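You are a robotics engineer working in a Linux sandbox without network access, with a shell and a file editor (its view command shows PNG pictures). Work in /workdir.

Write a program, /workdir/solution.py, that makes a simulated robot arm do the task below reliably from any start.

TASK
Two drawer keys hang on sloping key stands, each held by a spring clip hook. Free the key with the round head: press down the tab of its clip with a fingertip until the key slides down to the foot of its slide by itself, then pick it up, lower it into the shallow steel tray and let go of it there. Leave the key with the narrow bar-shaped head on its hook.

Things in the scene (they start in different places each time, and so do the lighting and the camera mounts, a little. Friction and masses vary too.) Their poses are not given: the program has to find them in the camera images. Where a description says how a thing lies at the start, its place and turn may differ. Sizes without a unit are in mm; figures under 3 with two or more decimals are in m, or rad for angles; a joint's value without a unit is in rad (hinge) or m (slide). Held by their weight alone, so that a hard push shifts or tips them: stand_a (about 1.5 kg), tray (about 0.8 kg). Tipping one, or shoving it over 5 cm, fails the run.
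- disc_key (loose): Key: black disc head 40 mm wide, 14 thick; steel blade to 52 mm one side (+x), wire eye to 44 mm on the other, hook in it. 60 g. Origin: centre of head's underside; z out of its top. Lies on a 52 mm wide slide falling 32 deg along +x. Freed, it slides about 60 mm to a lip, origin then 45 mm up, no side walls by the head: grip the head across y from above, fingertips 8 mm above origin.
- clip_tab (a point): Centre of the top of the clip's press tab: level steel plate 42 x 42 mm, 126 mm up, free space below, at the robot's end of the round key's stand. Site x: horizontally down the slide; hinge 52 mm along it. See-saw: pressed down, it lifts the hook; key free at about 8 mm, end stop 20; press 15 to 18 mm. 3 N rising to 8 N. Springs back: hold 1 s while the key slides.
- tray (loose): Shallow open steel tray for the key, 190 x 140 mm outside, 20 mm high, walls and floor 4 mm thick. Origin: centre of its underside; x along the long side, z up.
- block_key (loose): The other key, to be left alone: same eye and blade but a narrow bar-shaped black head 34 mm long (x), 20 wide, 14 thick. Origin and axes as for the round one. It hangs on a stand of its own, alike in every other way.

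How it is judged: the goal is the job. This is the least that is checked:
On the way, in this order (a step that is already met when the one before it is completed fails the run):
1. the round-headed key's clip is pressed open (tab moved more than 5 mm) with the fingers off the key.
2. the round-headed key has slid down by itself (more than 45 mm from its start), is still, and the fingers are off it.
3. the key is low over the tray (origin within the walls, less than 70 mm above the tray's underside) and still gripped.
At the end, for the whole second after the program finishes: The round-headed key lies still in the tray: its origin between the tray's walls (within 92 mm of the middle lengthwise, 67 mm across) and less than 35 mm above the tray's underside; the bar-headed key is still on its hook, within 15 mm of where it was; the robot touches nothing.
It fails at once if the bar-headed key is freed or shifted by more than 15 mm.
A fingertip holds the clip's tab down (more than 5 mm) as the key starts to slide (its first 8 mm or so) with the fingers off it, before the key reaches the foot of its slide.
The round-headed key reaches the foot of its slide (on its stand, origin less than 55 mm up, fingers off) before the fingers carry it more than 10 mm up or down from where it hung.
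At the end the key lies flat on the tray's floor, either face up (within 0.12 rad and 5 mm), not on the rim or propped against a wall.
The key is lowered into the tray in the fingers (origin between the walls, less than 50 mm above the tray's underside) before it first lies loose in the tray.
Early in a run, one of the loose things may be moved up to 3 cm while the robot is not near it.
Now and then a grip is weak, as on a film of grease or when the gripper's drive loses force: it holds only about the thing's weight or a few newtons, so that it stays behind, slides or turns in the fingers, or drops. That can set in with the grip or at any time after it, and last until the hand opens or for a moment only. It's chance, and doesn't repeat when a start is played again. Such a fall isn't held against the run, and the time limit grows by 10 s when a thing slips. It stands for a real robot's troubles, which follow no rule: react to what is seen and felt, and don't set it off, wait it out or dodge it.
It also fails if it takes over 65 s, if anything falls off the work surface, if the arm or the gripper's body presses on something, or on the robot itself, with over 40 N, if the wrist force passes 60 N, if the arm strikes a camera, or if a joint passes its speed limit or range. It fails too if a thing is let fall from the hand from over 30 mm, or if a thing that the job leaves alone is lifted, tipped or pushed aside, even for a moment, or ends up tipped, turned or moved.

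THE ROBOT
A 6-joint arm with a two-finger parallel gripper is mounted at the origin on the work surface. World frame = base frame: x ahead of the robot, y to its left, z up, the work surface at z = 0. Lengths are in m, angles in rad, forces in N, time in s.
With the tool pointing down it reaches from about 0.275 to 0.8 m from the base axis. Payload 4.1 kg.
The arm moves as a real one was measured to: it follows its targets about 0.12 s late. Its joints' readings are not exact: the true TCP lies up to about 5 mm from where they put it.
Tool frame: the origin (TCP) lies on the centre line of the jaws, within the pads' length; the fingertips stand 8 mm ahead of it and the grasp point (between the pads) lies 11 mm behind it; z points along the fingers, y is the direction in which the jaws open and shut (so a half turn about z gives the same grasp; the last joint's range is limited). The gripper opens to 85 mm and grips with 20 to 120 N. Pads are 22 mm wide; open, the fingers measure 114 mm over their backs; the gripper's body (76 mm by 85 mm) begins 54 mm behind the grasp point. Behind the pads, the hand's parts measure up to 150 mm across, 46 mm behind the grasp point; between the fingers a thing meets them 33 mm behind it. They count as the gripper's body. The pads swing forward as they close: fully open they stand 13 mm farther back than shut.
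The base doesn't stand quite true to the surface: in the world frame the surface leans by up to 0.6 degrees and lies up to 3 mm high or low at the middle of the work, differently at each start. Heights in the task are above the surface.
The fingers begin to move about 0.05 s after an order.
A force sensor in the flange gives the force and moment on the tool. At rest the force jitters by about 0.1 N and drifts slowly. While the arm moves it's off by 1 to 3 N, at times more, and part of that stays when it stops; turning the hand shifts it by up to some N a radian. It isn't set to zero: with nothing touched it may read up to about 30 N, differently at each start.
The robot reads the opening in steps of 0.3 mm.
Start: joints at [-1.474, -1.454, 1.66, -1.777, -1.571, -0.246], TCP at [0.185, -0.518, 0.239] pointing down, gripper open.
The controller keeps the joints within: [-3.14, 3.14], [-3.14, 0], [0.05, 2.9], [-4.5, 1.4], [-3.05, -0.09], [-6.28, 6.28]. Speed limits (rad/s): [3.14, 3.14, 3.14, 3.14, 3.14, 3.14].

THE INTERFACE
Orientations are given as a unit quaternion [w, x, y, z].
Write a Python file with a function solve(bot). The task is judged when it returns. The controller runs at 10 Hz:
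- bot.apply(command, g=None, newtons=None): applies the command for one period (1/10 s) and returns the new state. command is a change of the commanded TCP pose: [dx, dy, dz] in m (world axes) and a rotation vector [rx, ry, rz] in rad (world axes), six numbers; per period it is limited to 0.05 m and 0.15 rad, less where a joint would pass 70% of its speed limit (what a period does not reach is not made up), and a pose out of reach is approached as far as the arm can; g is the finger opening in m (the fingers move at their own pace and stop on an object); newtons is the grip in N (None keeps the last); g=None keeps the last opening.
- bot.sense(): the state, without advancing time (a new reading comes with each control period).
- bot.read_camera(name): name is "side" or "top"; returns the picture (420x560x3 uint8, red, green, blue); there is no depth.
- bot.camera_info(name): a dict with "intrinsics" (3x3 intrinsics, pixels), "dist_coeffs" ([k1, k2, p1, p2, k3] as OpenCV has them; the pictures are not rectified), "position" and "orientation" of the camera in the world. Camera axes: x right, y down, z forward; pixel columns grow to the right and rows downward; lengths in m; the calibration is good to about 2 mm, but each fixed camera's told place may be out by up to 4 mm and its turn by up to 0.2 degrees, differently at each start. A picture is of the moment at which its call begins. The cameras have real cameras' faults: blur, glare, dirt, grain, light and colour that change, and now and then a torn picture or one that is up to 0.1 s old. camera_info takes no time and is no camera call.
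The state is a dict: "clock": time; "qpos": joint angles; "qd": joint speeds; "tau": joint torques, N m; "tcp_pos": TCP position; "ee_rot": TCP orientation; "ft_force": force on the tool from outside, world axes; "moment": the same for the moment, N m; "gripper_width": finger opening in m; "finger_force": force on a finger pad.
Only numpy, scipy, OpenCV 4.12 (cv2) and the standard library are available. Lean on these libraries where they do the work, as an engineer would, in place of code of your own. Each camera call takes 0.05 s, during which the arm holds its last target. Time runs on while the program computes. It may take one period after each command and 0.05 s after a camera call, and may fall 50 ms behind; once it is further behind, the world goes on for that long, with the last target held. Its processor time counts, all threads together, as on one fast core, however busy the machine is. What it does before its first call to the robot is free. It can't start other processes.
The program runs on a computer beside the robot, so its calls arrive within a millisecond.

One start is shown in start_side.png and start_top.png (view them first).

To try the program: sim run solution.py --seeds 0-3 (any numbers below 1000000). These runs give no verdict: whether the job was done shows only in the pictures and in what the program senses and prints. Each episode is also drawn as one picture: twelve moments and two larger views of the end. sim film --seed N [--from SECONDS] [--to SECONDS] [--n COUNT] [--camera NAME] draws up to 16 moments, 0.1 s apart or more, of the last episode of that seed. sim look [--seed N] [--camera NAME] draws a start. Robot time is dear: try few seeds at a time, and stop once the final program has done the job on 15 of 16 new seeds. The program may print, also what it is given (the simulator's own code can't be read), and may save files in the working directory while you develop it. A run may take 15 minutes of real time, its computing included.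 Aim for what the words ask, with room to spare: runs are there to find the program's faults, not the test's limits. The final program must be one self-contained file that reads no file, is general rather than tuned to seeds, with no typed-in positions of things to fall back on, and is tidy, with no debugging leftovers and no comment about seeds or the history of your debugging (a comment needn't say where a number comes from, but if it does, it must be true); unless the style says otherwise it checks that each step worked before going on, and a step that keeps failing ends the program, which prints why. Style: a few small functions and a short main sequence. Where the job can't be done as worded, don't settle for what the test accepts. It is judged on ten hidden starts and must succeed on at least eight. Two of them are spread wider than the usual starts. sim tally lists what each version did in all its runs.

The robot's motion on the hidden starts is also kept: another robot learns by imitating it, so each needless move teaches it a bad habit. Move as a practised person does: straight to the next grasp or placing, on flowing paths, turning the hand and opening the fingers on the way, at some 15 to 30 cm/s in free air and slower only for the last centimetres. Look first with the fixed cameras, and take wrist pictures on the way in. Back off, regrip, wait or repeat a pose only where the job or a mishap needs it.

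View /workdir/start_side.png

View /workdir/start_top.png

```bash
cd /workdir; ls -la; sim --help; sim run --help; sim look --help; sim film --help; nproc; python3 -V; python3 -c "import matplotlib"
```

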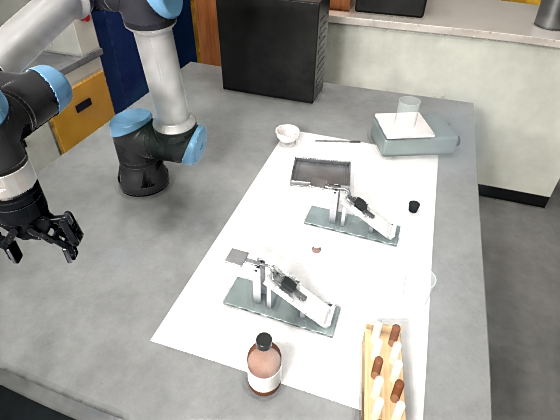

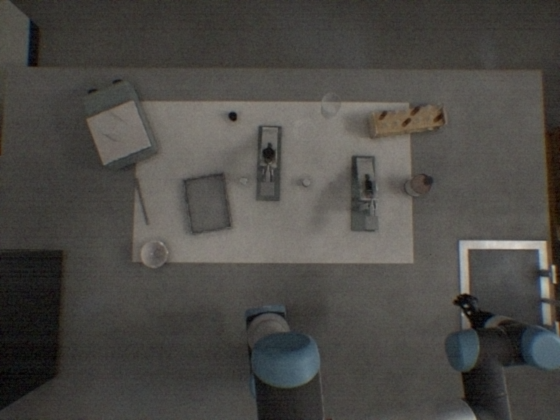

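```text
total 540
drwxr-xr-x  3 agent agent   4096 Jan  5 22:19 .
drwxr-xr-x 23 root  root    4096 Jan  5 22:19 ..
drwxr-xr-x  2 agent agent   4096 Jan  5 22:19 pics
-rw-r--r--  1 agent agent 256300 Jan  1  1970 start_side.png
-rw-r--r--  1 agent agent 279553 Jan  1  1970 start_top.png
usage: sim [-h] {run,look,film,tally} ...

positional arguments:
  {run,look,film,tally}

options:
  -h, --help            show this help message and exit
usage: sim run [-h] [--seeds SEEDS] [--film] program

positional arguments:
  program

options:
  -h, --help     show this help message and exit
  --seeds SEEDS
  --film
usage: sim look [-h] [--seed SEED] [--camera CAMERA]

options:
  -h, --help       show this help message and exit
  --seed SEED
  --camera CAMERA
usage: sim film [-h] [--seed SEED] [--from START] [--to STOP] [--n N]
                [--camera CAMERA]

options:
  -h, --help       show this help message and exit
  --seed SEED
  --from START
  --to STOP
  --n N
  --camera CAMERA
4
Python 3.13.15
Traceback (most recent call last):
  File "<string>", line 1, in <module>
    import matplotlib
ModuleNotFoundError: No module named 'matplotlib'
```

```bash
cd /workdir; sim look --seed 1; sim look --seed 2 --camera top; ls -la pics; sim tally
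mkdir -p data; cat > grab.py <<'E'
import numpy as np, cv2, pickle, time
def solve(bot):
    d={'info':{n:bot.camera_info(n) for n in('side','top')},'state':bot.sense()}
    d['side']=[];d['top']=[]
    for i in range(6):
        for n in('side','top'): d[n].append(bot.read_camera(n))
    print(d['info'],d['state'])
    k=int(abs(d['info']['top']['position'][0])*1e7)
    print('key',k)
    pickle.dump(d,open(f'data/g_{k}.pkl','wb'))
E
time sim run grab.py --seeds 0-3; ls data pics
```

```text
picture: /workdir/pics/look_1.png
picture: /workdir/pics/look_2.png
total 564
drwxr-xr-x 2 agent agent   4096 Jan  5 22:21 .
drwxr-xr-x 3 agent agent   4096 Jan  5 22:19 ..
-rw-r--r-- 1 agent agent 305222 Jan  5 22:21 look_1.png
-rw-r--r-- 1 agent agent 262142 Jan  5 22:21 look_2.png
no runs yet
seed 0: ran (1.9 s)
  peaks (forces smoothed over 0.04 s; joint_speed as a share of its limit): {'wrist_N': 0.02, 'joint_speed': 0.0}
  printed:
    {'side': {'intrinsics': array([[415.0125,   0.    , 285.3625],
           [  0.    , 415.0125, 185.525 ],
           [  0.    ,   0.    ,   1.    ]]), 'dist_coeffs': array([ 0.16, -0.22,  0.  ,  0.  ,  0.  ]), 'position': array([ 0.74073968, -0.890727  ,  0.7787754 ]), 'orientation': array([-0.44576816,  0.88351208,  0.13076433, -0.05998209])}, 'top': {'intrinsics': array([[372.645,   0.   , 279.5  ],
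           [  0.   , 372.645, 209.5  ],
           [  0.   ,   0.   ,   1.   ]]), 'dist_coeffs': array([-0.05,  0.06,  0.  ,  0.  ,  0.  ]), 'position': array([ 0.3820667 , -0.01861155,  1.23683287]), 'orientation': array([ 0.0331309 , -0.70422954,  0.70852226, -0.03097284])}} {'clock': 0.0, 'qpos': array([-1.474104, -1.4535  ,  1.660008, -1.777296, -1.5708  , -0.246108]), 'qd': array([ 1.62766163e-03, -7.68208910e-04, -3.63564662e-03, -6.28152998e-04,
           -2.44639058e-03, -2.80658111e-06]), 'tau': array([-8.80240955e-02, -2.78009764e+01, -2.26804077e+01, -2.51887644e+00,
           -5.27503211e-03,  3.22943770e-03]), 'tcp_pos': array([ 0.18486901, -0.51797756,  0.23930186]), 'ee_rot': array([-1.95736693e-06,  8.17351149e-01, -5.76139826e-01, -4.10800462e-06]), 'ft_force': array([  6.13975809,  11.66860216, -19.53648676]), 'moment': array([ 0.37945813, -0.02449034,  0.10572178]), 'finger_force': 0.0, 'gripper_width': 0.08536500000000001}
    key 3820667
seed 1: ran (1.9 s)
  peaks (forces smoothed over 0.04 s; joint_speed as a share of its limit): {'wrist_N': 0.02, 'joint_speed': 0.0}
  printed:
    {'side': {'intrinsics': array([[415.0125,   0.    , 285.3625],
           [  0.    , 415.0125, 185.525 ],
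           [  0.    ,   0.    ,   1.    ]]), 'dist_coeffs': array([ 0.16, -0.22,  0.  ,  0.  ,  0.  ]), 'position': array([ 0.74669582, -0.87140605,  0.79340088]), 'orientation': array([-0.43693506,  0.88943179,  0.11293159, -0.07242446])}, 'top': {'intrinsics': array([[372.645,   0.   , 279.5  ],
           [  0.   , 372.645, 209.5  ],
           [  0.   ,   0.   ,   1.   ]]), 'dist_coeffs': array([-0.05,  0.06,  0.  ,  0.  ,  0.  ]), 'position': array([ 3.77235485e-01, -1.22028791e-03,  1.25760643e+00]), 'orientation': array([ 0.03244871, -0.69918249,  0.71346145, -0.03261415])}} {'clock': 0.0, 'qpos': array([-1.474104, -1.4535  ,  1.659996, -1.777308, -1.5708  , -0.246096]), 'qd': array([-3.91980678e-04,  5.86550253e-04, -2.66704694e-03, -6.02587703e-05,
            2.77294878e-03,  2.44583522e-03]), 'tau': array([ 2.42296764e-01, -2.80159209e+01, -2.26445689e+01, -2.50877926e+00,
            1.77275998e-02,  7.71570259e-03]), 'tcp_pos': array([ 0.18486972, -0.51798486,  0.23930886]), 'ee_rot': array([ 7.13755135e-06,  8.17347692e-01, -5.76144730e-01,  3.72032381e-06]), 'ft_force': array([  1.70117622, -11.21814233,  -5.04028686]), 'moment': array([0.0349655 , 0.00277589, 0.02142813]), 'finger_force': 0.0, 'gripper_width': 0.08536500000000001}
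    key 3772354
seed 2: ran (1.9 s)
  peaks (forces smoothed over 0.04 s; joint_speed as a share of its limit): {'wrist_N': 0.04, 'joint_speed': 0.0}
  printed:
    {'side': {'intrinsics': array([[415.0125,   0.    , 285.3625],
           [  0.    , 415.0125, 185.525 ],
           [  0.    ,   0.    ,   1.    ]]), 'dist_coeffs': array([ 0.16, -0.22,  0.  ,  0.  ,  0.  ]), 'position': array([ 0.73440826, -0.87478581,  0.81048018]), 'orientation': array([-0.42781316,  0.89271995,  0.13061281, -0.05447285])}, 'top': {'intrinsics': array([[372.645,   0.   , 279.5  ],
           [  0.   , 372.645, 209.5  ],
           [  0.   ,   0.   ,   1.   ]]), 'dist_coeffs': array([-0.05,  0.06,  0.  ,  0.  ,  0.  ]), 'position': array([0.37428073, 0.00726311, 1.25925361]), 'orientation': array([-0.02742799,  0.71181176, -0.70064458,  0.04085212])}} {'clock': 0.0, 'qpos': array([-1.474092, -1.4535  ,  1.660008, -1.777296, -1.5708  , -0.246096]), 'qd': array([-0.00053459, -0.00110305,  0.00153389,  0.00055552,  0.00189139,
           -0.00195156]), 'tau': array([-1.65077820e-01, -2.77728498e+01, -2.26875718e+01, -2.52096212e+00,
           -7.98517611e-03, -5.85045656e-03]), 'tcp_pos': array([ 0.18487522, -0.51797534,  0.23930186]), 'ee_rot': array([-1.95731764e-06,  8.17351149e-01, -5.76139826e-01, -4.10802811e-06]), 'ft_force': array([ -0.46023408,  -4.19742429, -16.79073366]), 'moment': array([ 0.09856748, -0.25106404,  0.06156981]), 'finger_force': 0.0, 'gripper_width': 0.08536500000000001}
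    key 3742807
seed 3: ran (1.9 s)
  peaks (forces smoothed over 0.04 s; joint_speed as a share of its limit): {'wrist_N': 0.02, 'joint_speed': 0.0}
  printed:
    {'side': {'intrinsics': array([[415.0125,   0.    , 285.3625],
           [  0.    , 415.0125, 185.525 ],
           [  0.    ,   0.    ,   1.    ]]), 'dist_coeffs': array([ 0.16, -0.22,  0.  ,  0.  ,  0.  ]), 'position': array([ 0.71245924, -0.86668462,  0.77835042]), 'orientation': array([-0.44025111,  0.88624852,  0.13259447, -0.05622485])}, 'top': {'intrinsics': array([[372.645,   0.   , 279.5  ],
           [  0.   , 372.645, 209.5  ],
           [  0.   ,   0.   ,   1.   ]]), 'dist_coeffs': array([-0.05,  0.06,  0.  ,  0.  ,  0.  ]), 'position': array([ 0.37725736, -0.00454646,  1.25796042]), 'orientation': array([-0.03138115,  0.71465105, -0.69842916,  0.02204117])}} {'clock': 0.0, 'qpos': array([-1.474092, -1.4535  ,  1.659996, -1.777296, -1.570788, -0.246096]), 'qd': array([-0.00134756,  0.00145701,  0.0005251 ,  0.00120138, -0.00051311,
           -0.00146532]), 'tau': array([-3.10162793e-01, -2.79734363e+01, -2.26604994e+01, -2.50395392e+00,
           -1.67975972e-02, -1.20856791e-03]), 'tcp_pos': array([ 0.18487879, -0.51797917,  0.23930766]), 'ee_rot': array([-1.32409167e-06,  8.17351149e-01, -5.76139826e-01,  4.35359260e-06]), 'ft_force': array([5.53626128, 0.05092959, 0.65997383]), 'moment': array([-0.01284107, -0.07061523,  0.05096283]), 'finger_force': 0.0, 'gripper_width': 0.08536500000000001}
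    key 3772573
4 run
data:
g_3742807.pkl
g_3772354.pkl
g_3772573.pkl
g_3820667.pkl

pics:
look_1.png
look_2.png

real	0m15.710s
user	0m0.024s
sys	0m0.016s
```

```bash
cd /workdir; sed -i "s/print(d\['info'\],d\['state'\])//" grab.py; sim run grab.py --seeds 4-15 | grep -E "^seed|key" | paste - - | awk '{print $2,$NF}' | tr -d : > map.txt; printf "0 3820667\n1 3772354\n2 3742807\n3 3772573\n" >> map.txt; while read s k; do mv data/g_$k.pkl data/s$s.pkl; done < map.txt
cat > v.py <<'E'
import pickle,numpy as np,cv2
D=[pickle.load(open(f'data/s{s}.pkl','rb')) for s in range(16)]
for n in('top','side'):
  for b in range(2):
    ims=[np.mean(d[n],0).astype(np.uint8) for d in D[b*8:b*8+8]]+[D[b][n][0]]
    cv2.imwrite(f'pics/all_{n}{b}.png',np.vstack([np.hstack(ims[i*3:i*3+3]) for i in range(3)]))
E
python3 v.py
```

View /workdir/pics/all_top0.png

View /workdir/pics/all_side0.png

View /workdir/pics/all_top1.png

View /workdir/pics/all_side1.png

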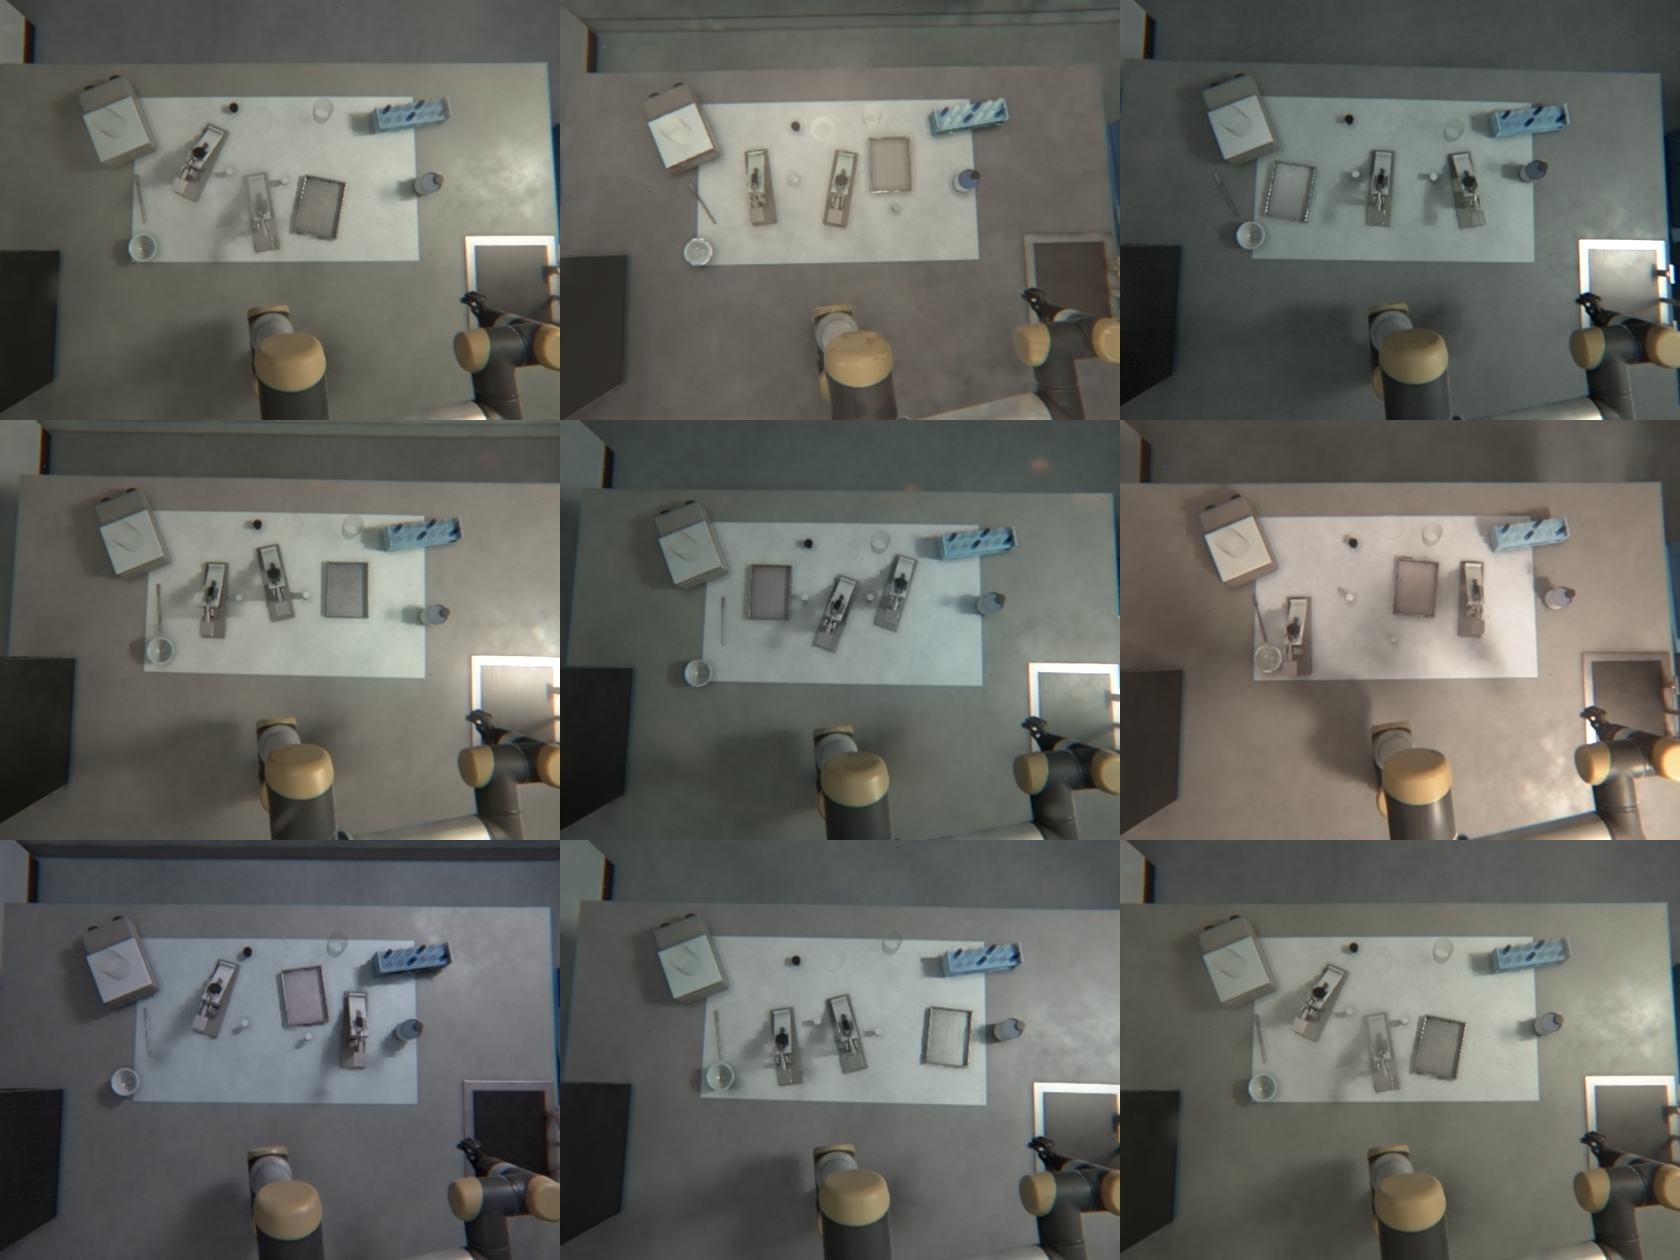

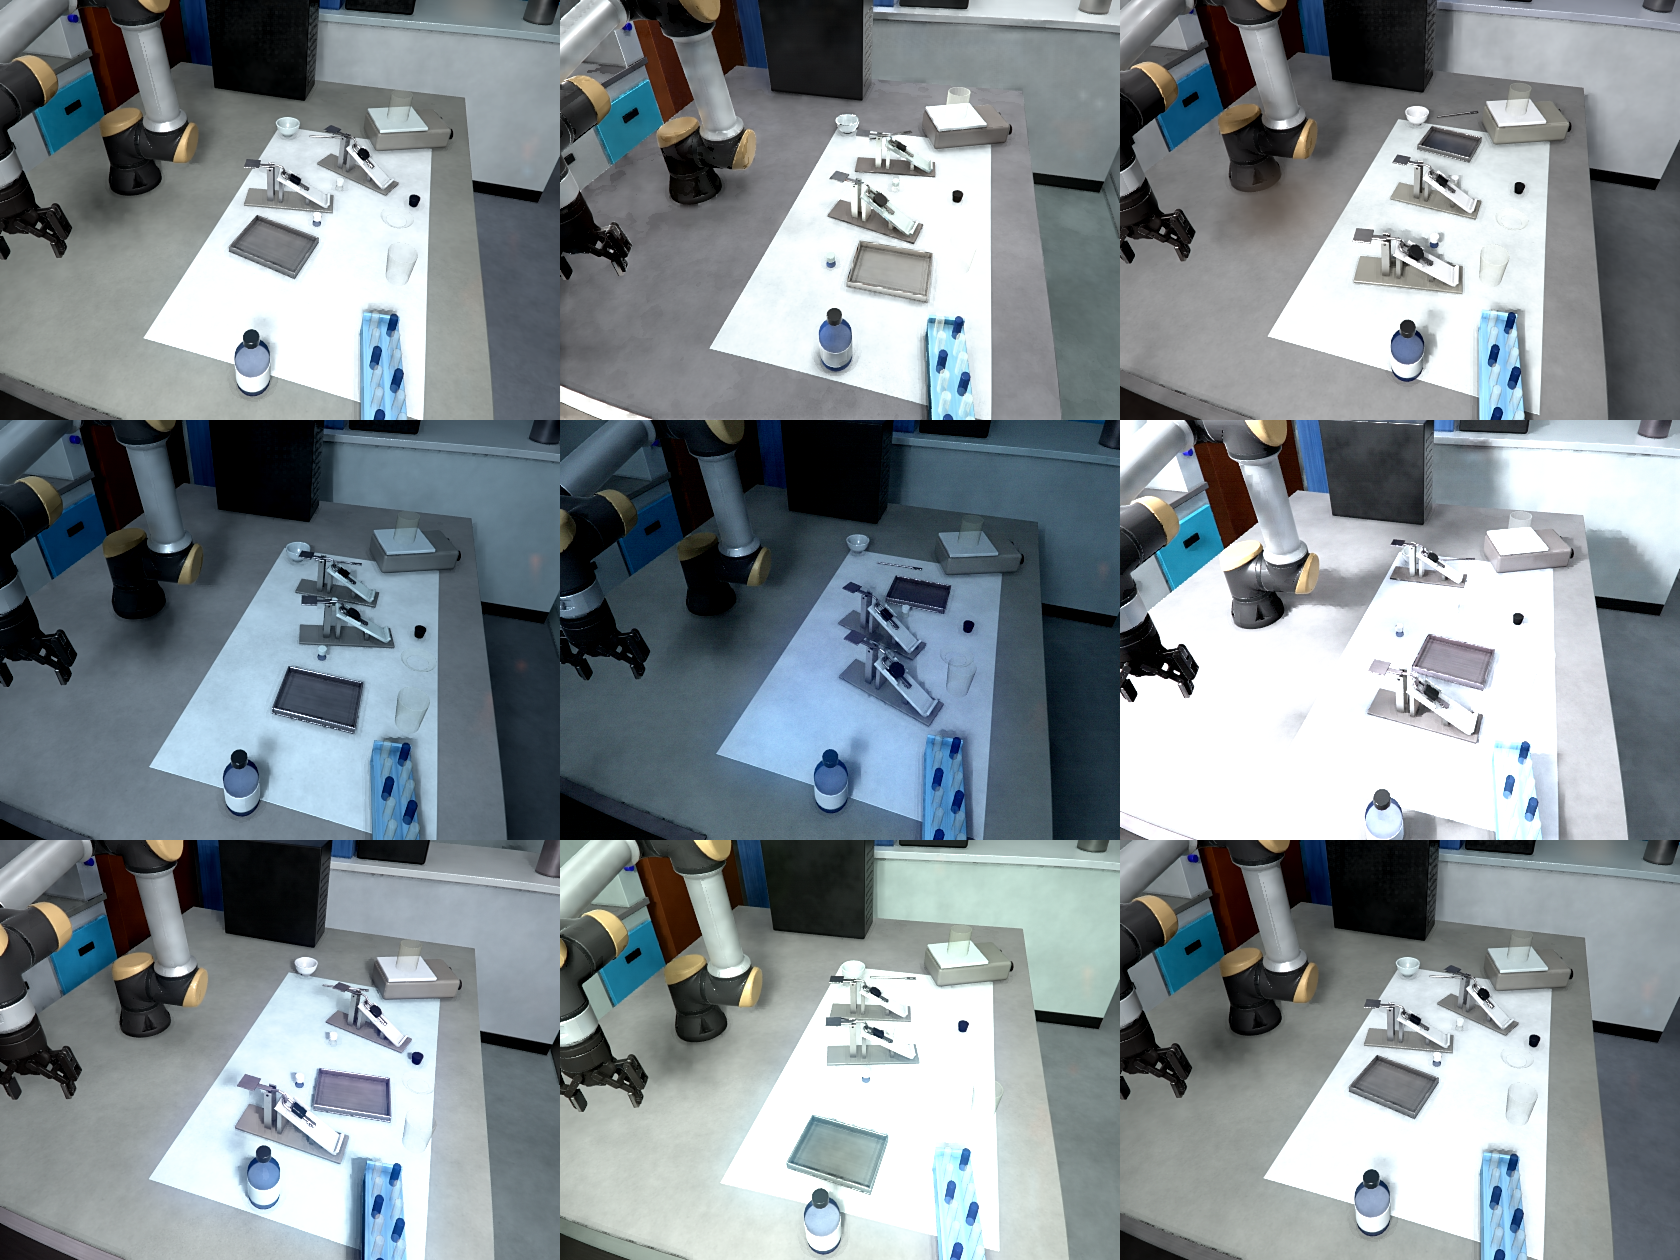

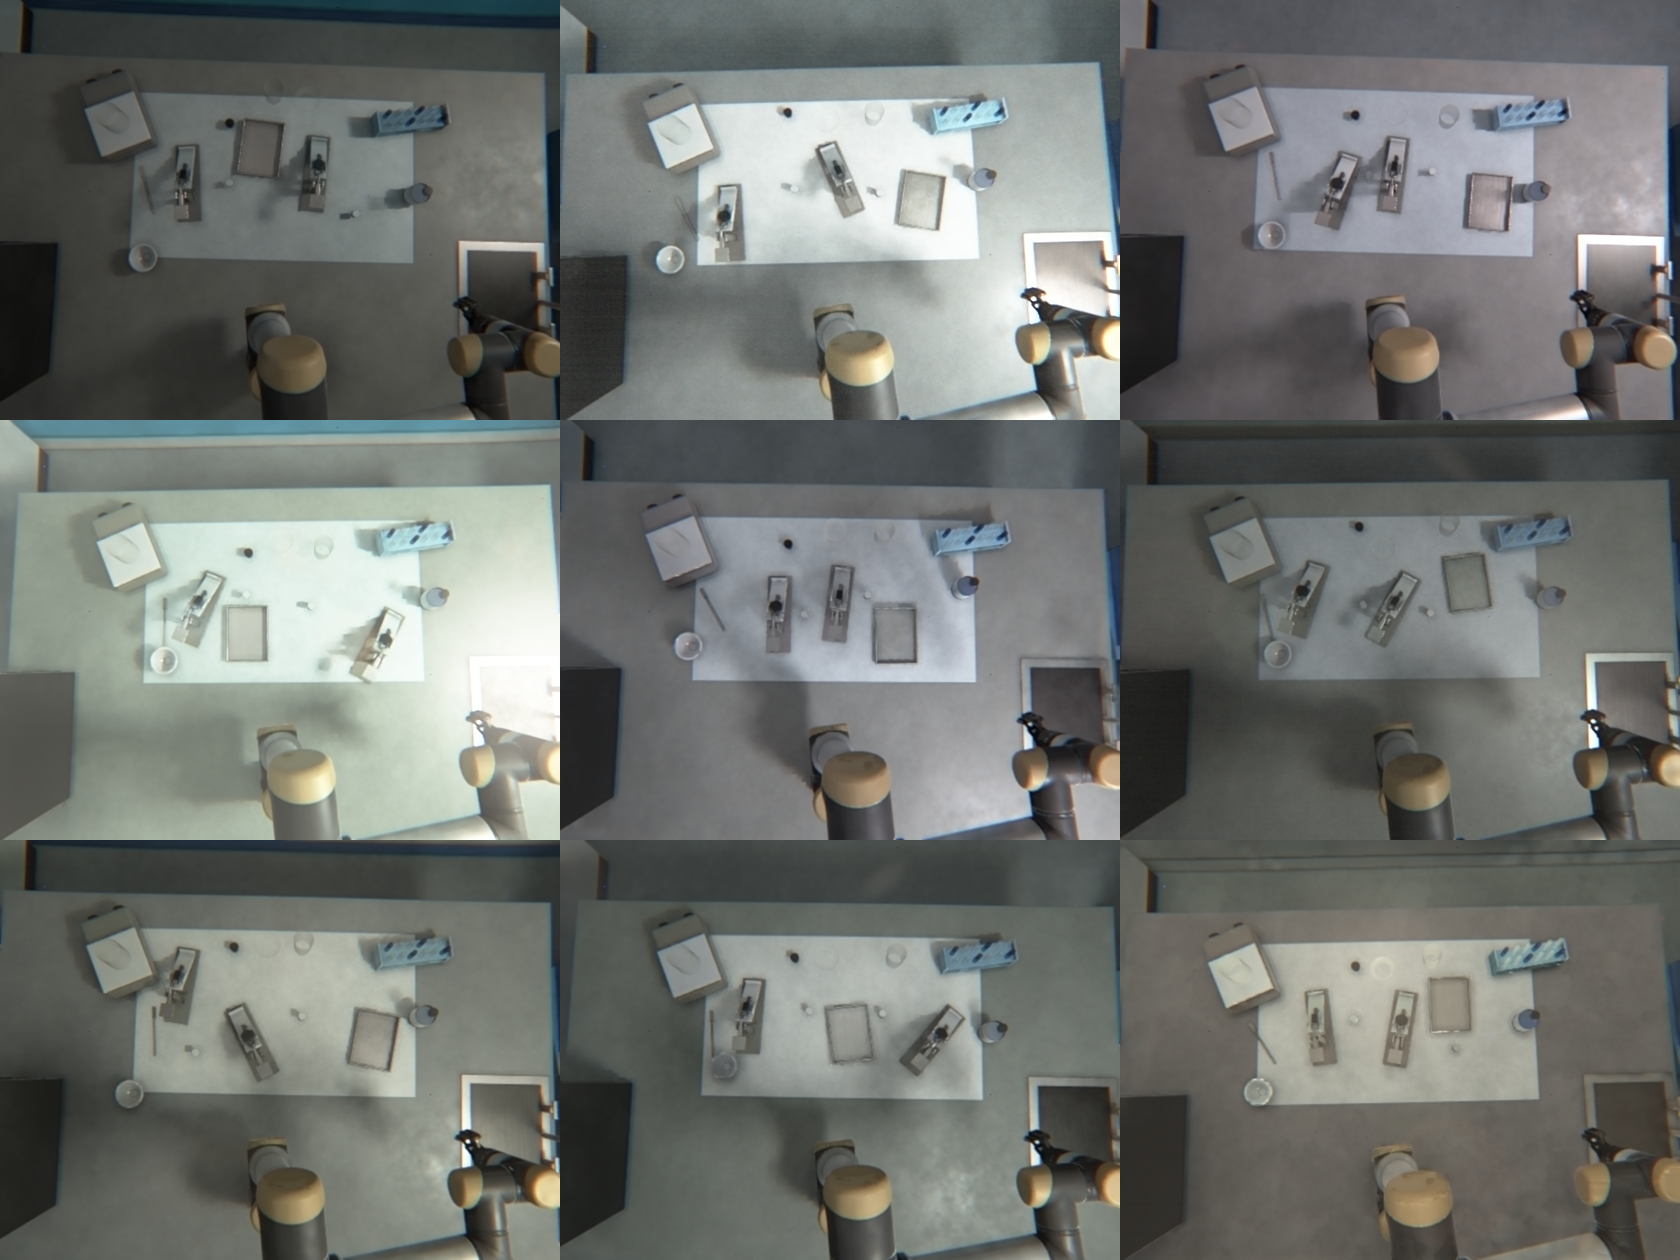

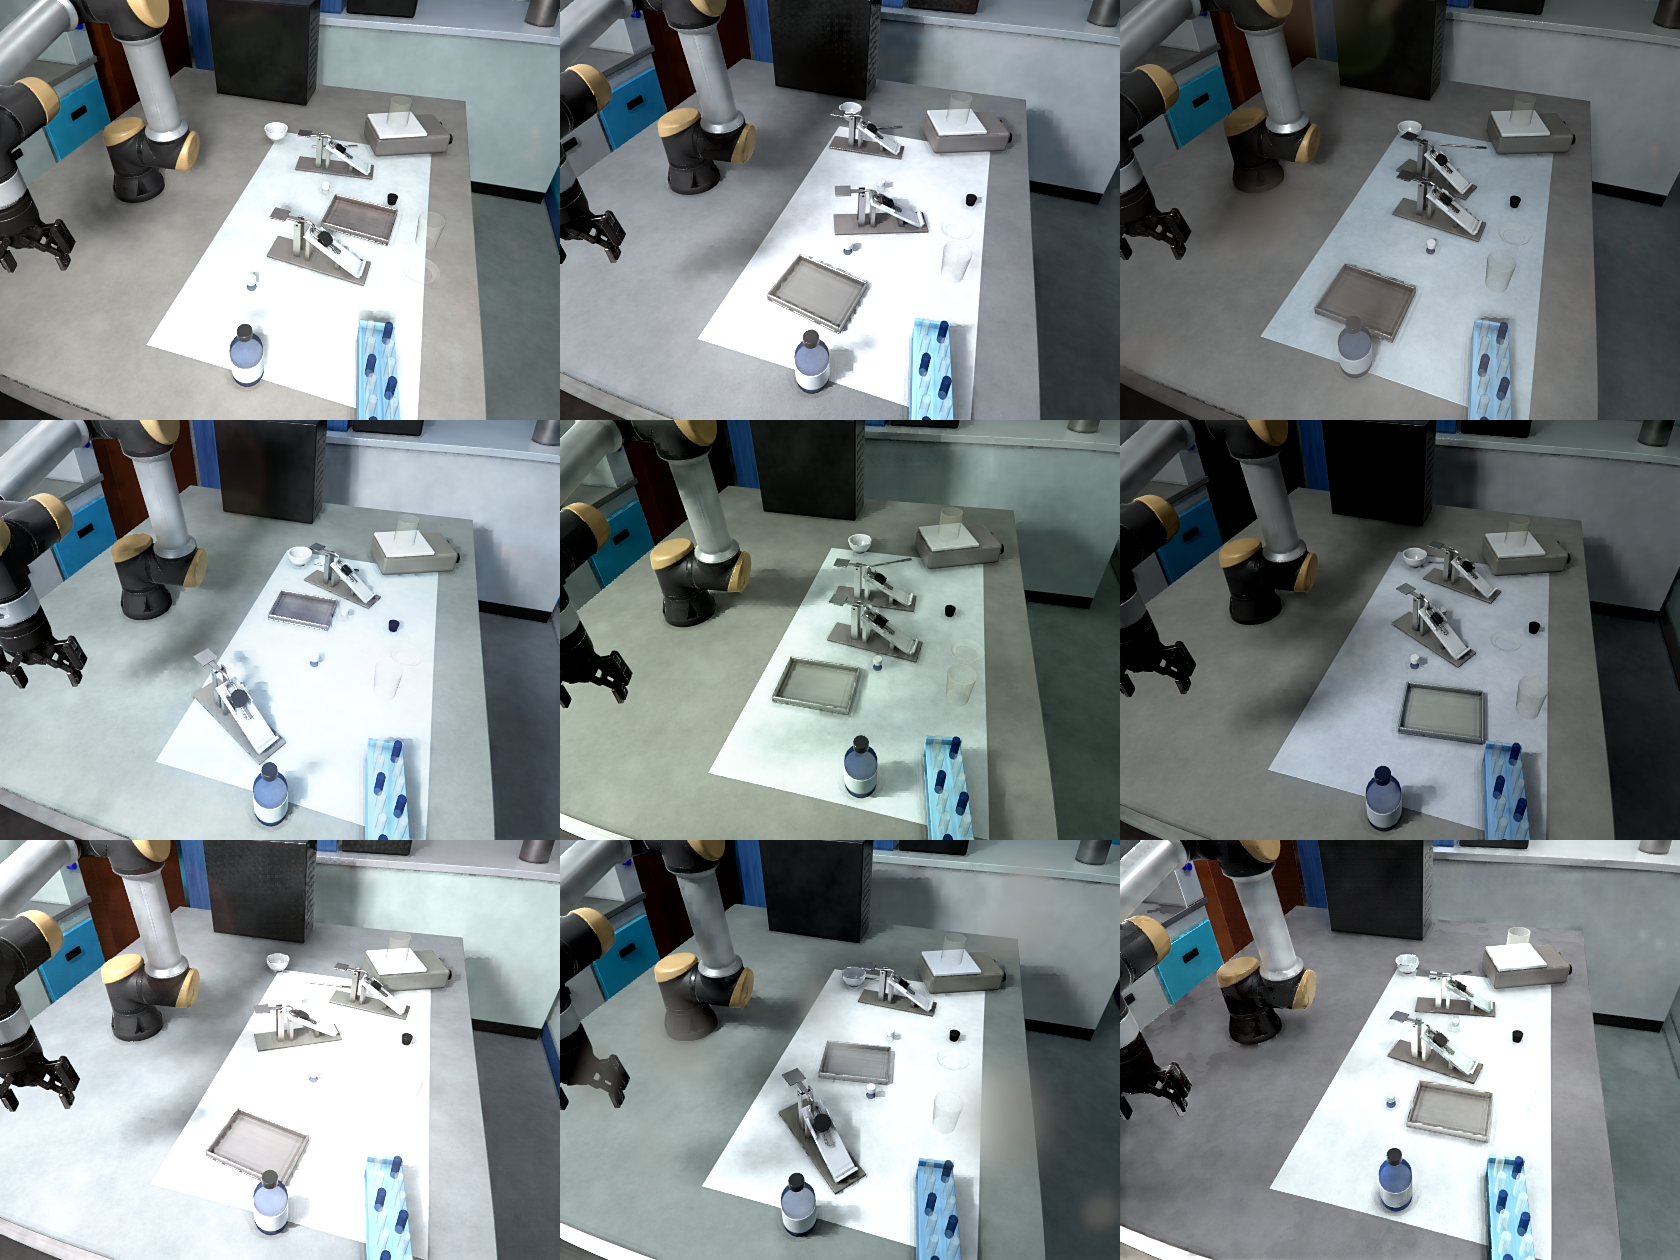

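```bash
cd /workdir; cat > v.py <<'E'
import pickle,numpy as np,cv2
D=[pickle.load(open(f'data/s{s}.pkl','rb')) for s in range(16)]
def crop(s,n,u,v,r=70,S=560):
    im=np.mean(D[s][n],0)[...,::-1][v-r:v+r,u-r:u+r]
    im=im*255/np.percentile(im,99)
    return cv2.resize(im,(S,S),interpolation=cv2.INTER_CUBIC).clip(0,255).astype(np.uint8)
L=[crop(2,'side',287,260),crop(6,'side',292,280),crop(11,'side',240,287),crop(8,'side',320,245),crop(15,'side',262,290),crop(9,'side',320,210),
crop(12,'top',248,190,56),crop(8,'top',290,165,56),crop(2,'top',304,190,70)]
cv2.imwrite('pics/z.png',np.vstack([np.hstack(L[i*3:i*3+3]) for i in range(3)]))
E
python3 v.py
```

View /workdir/pics/z.png

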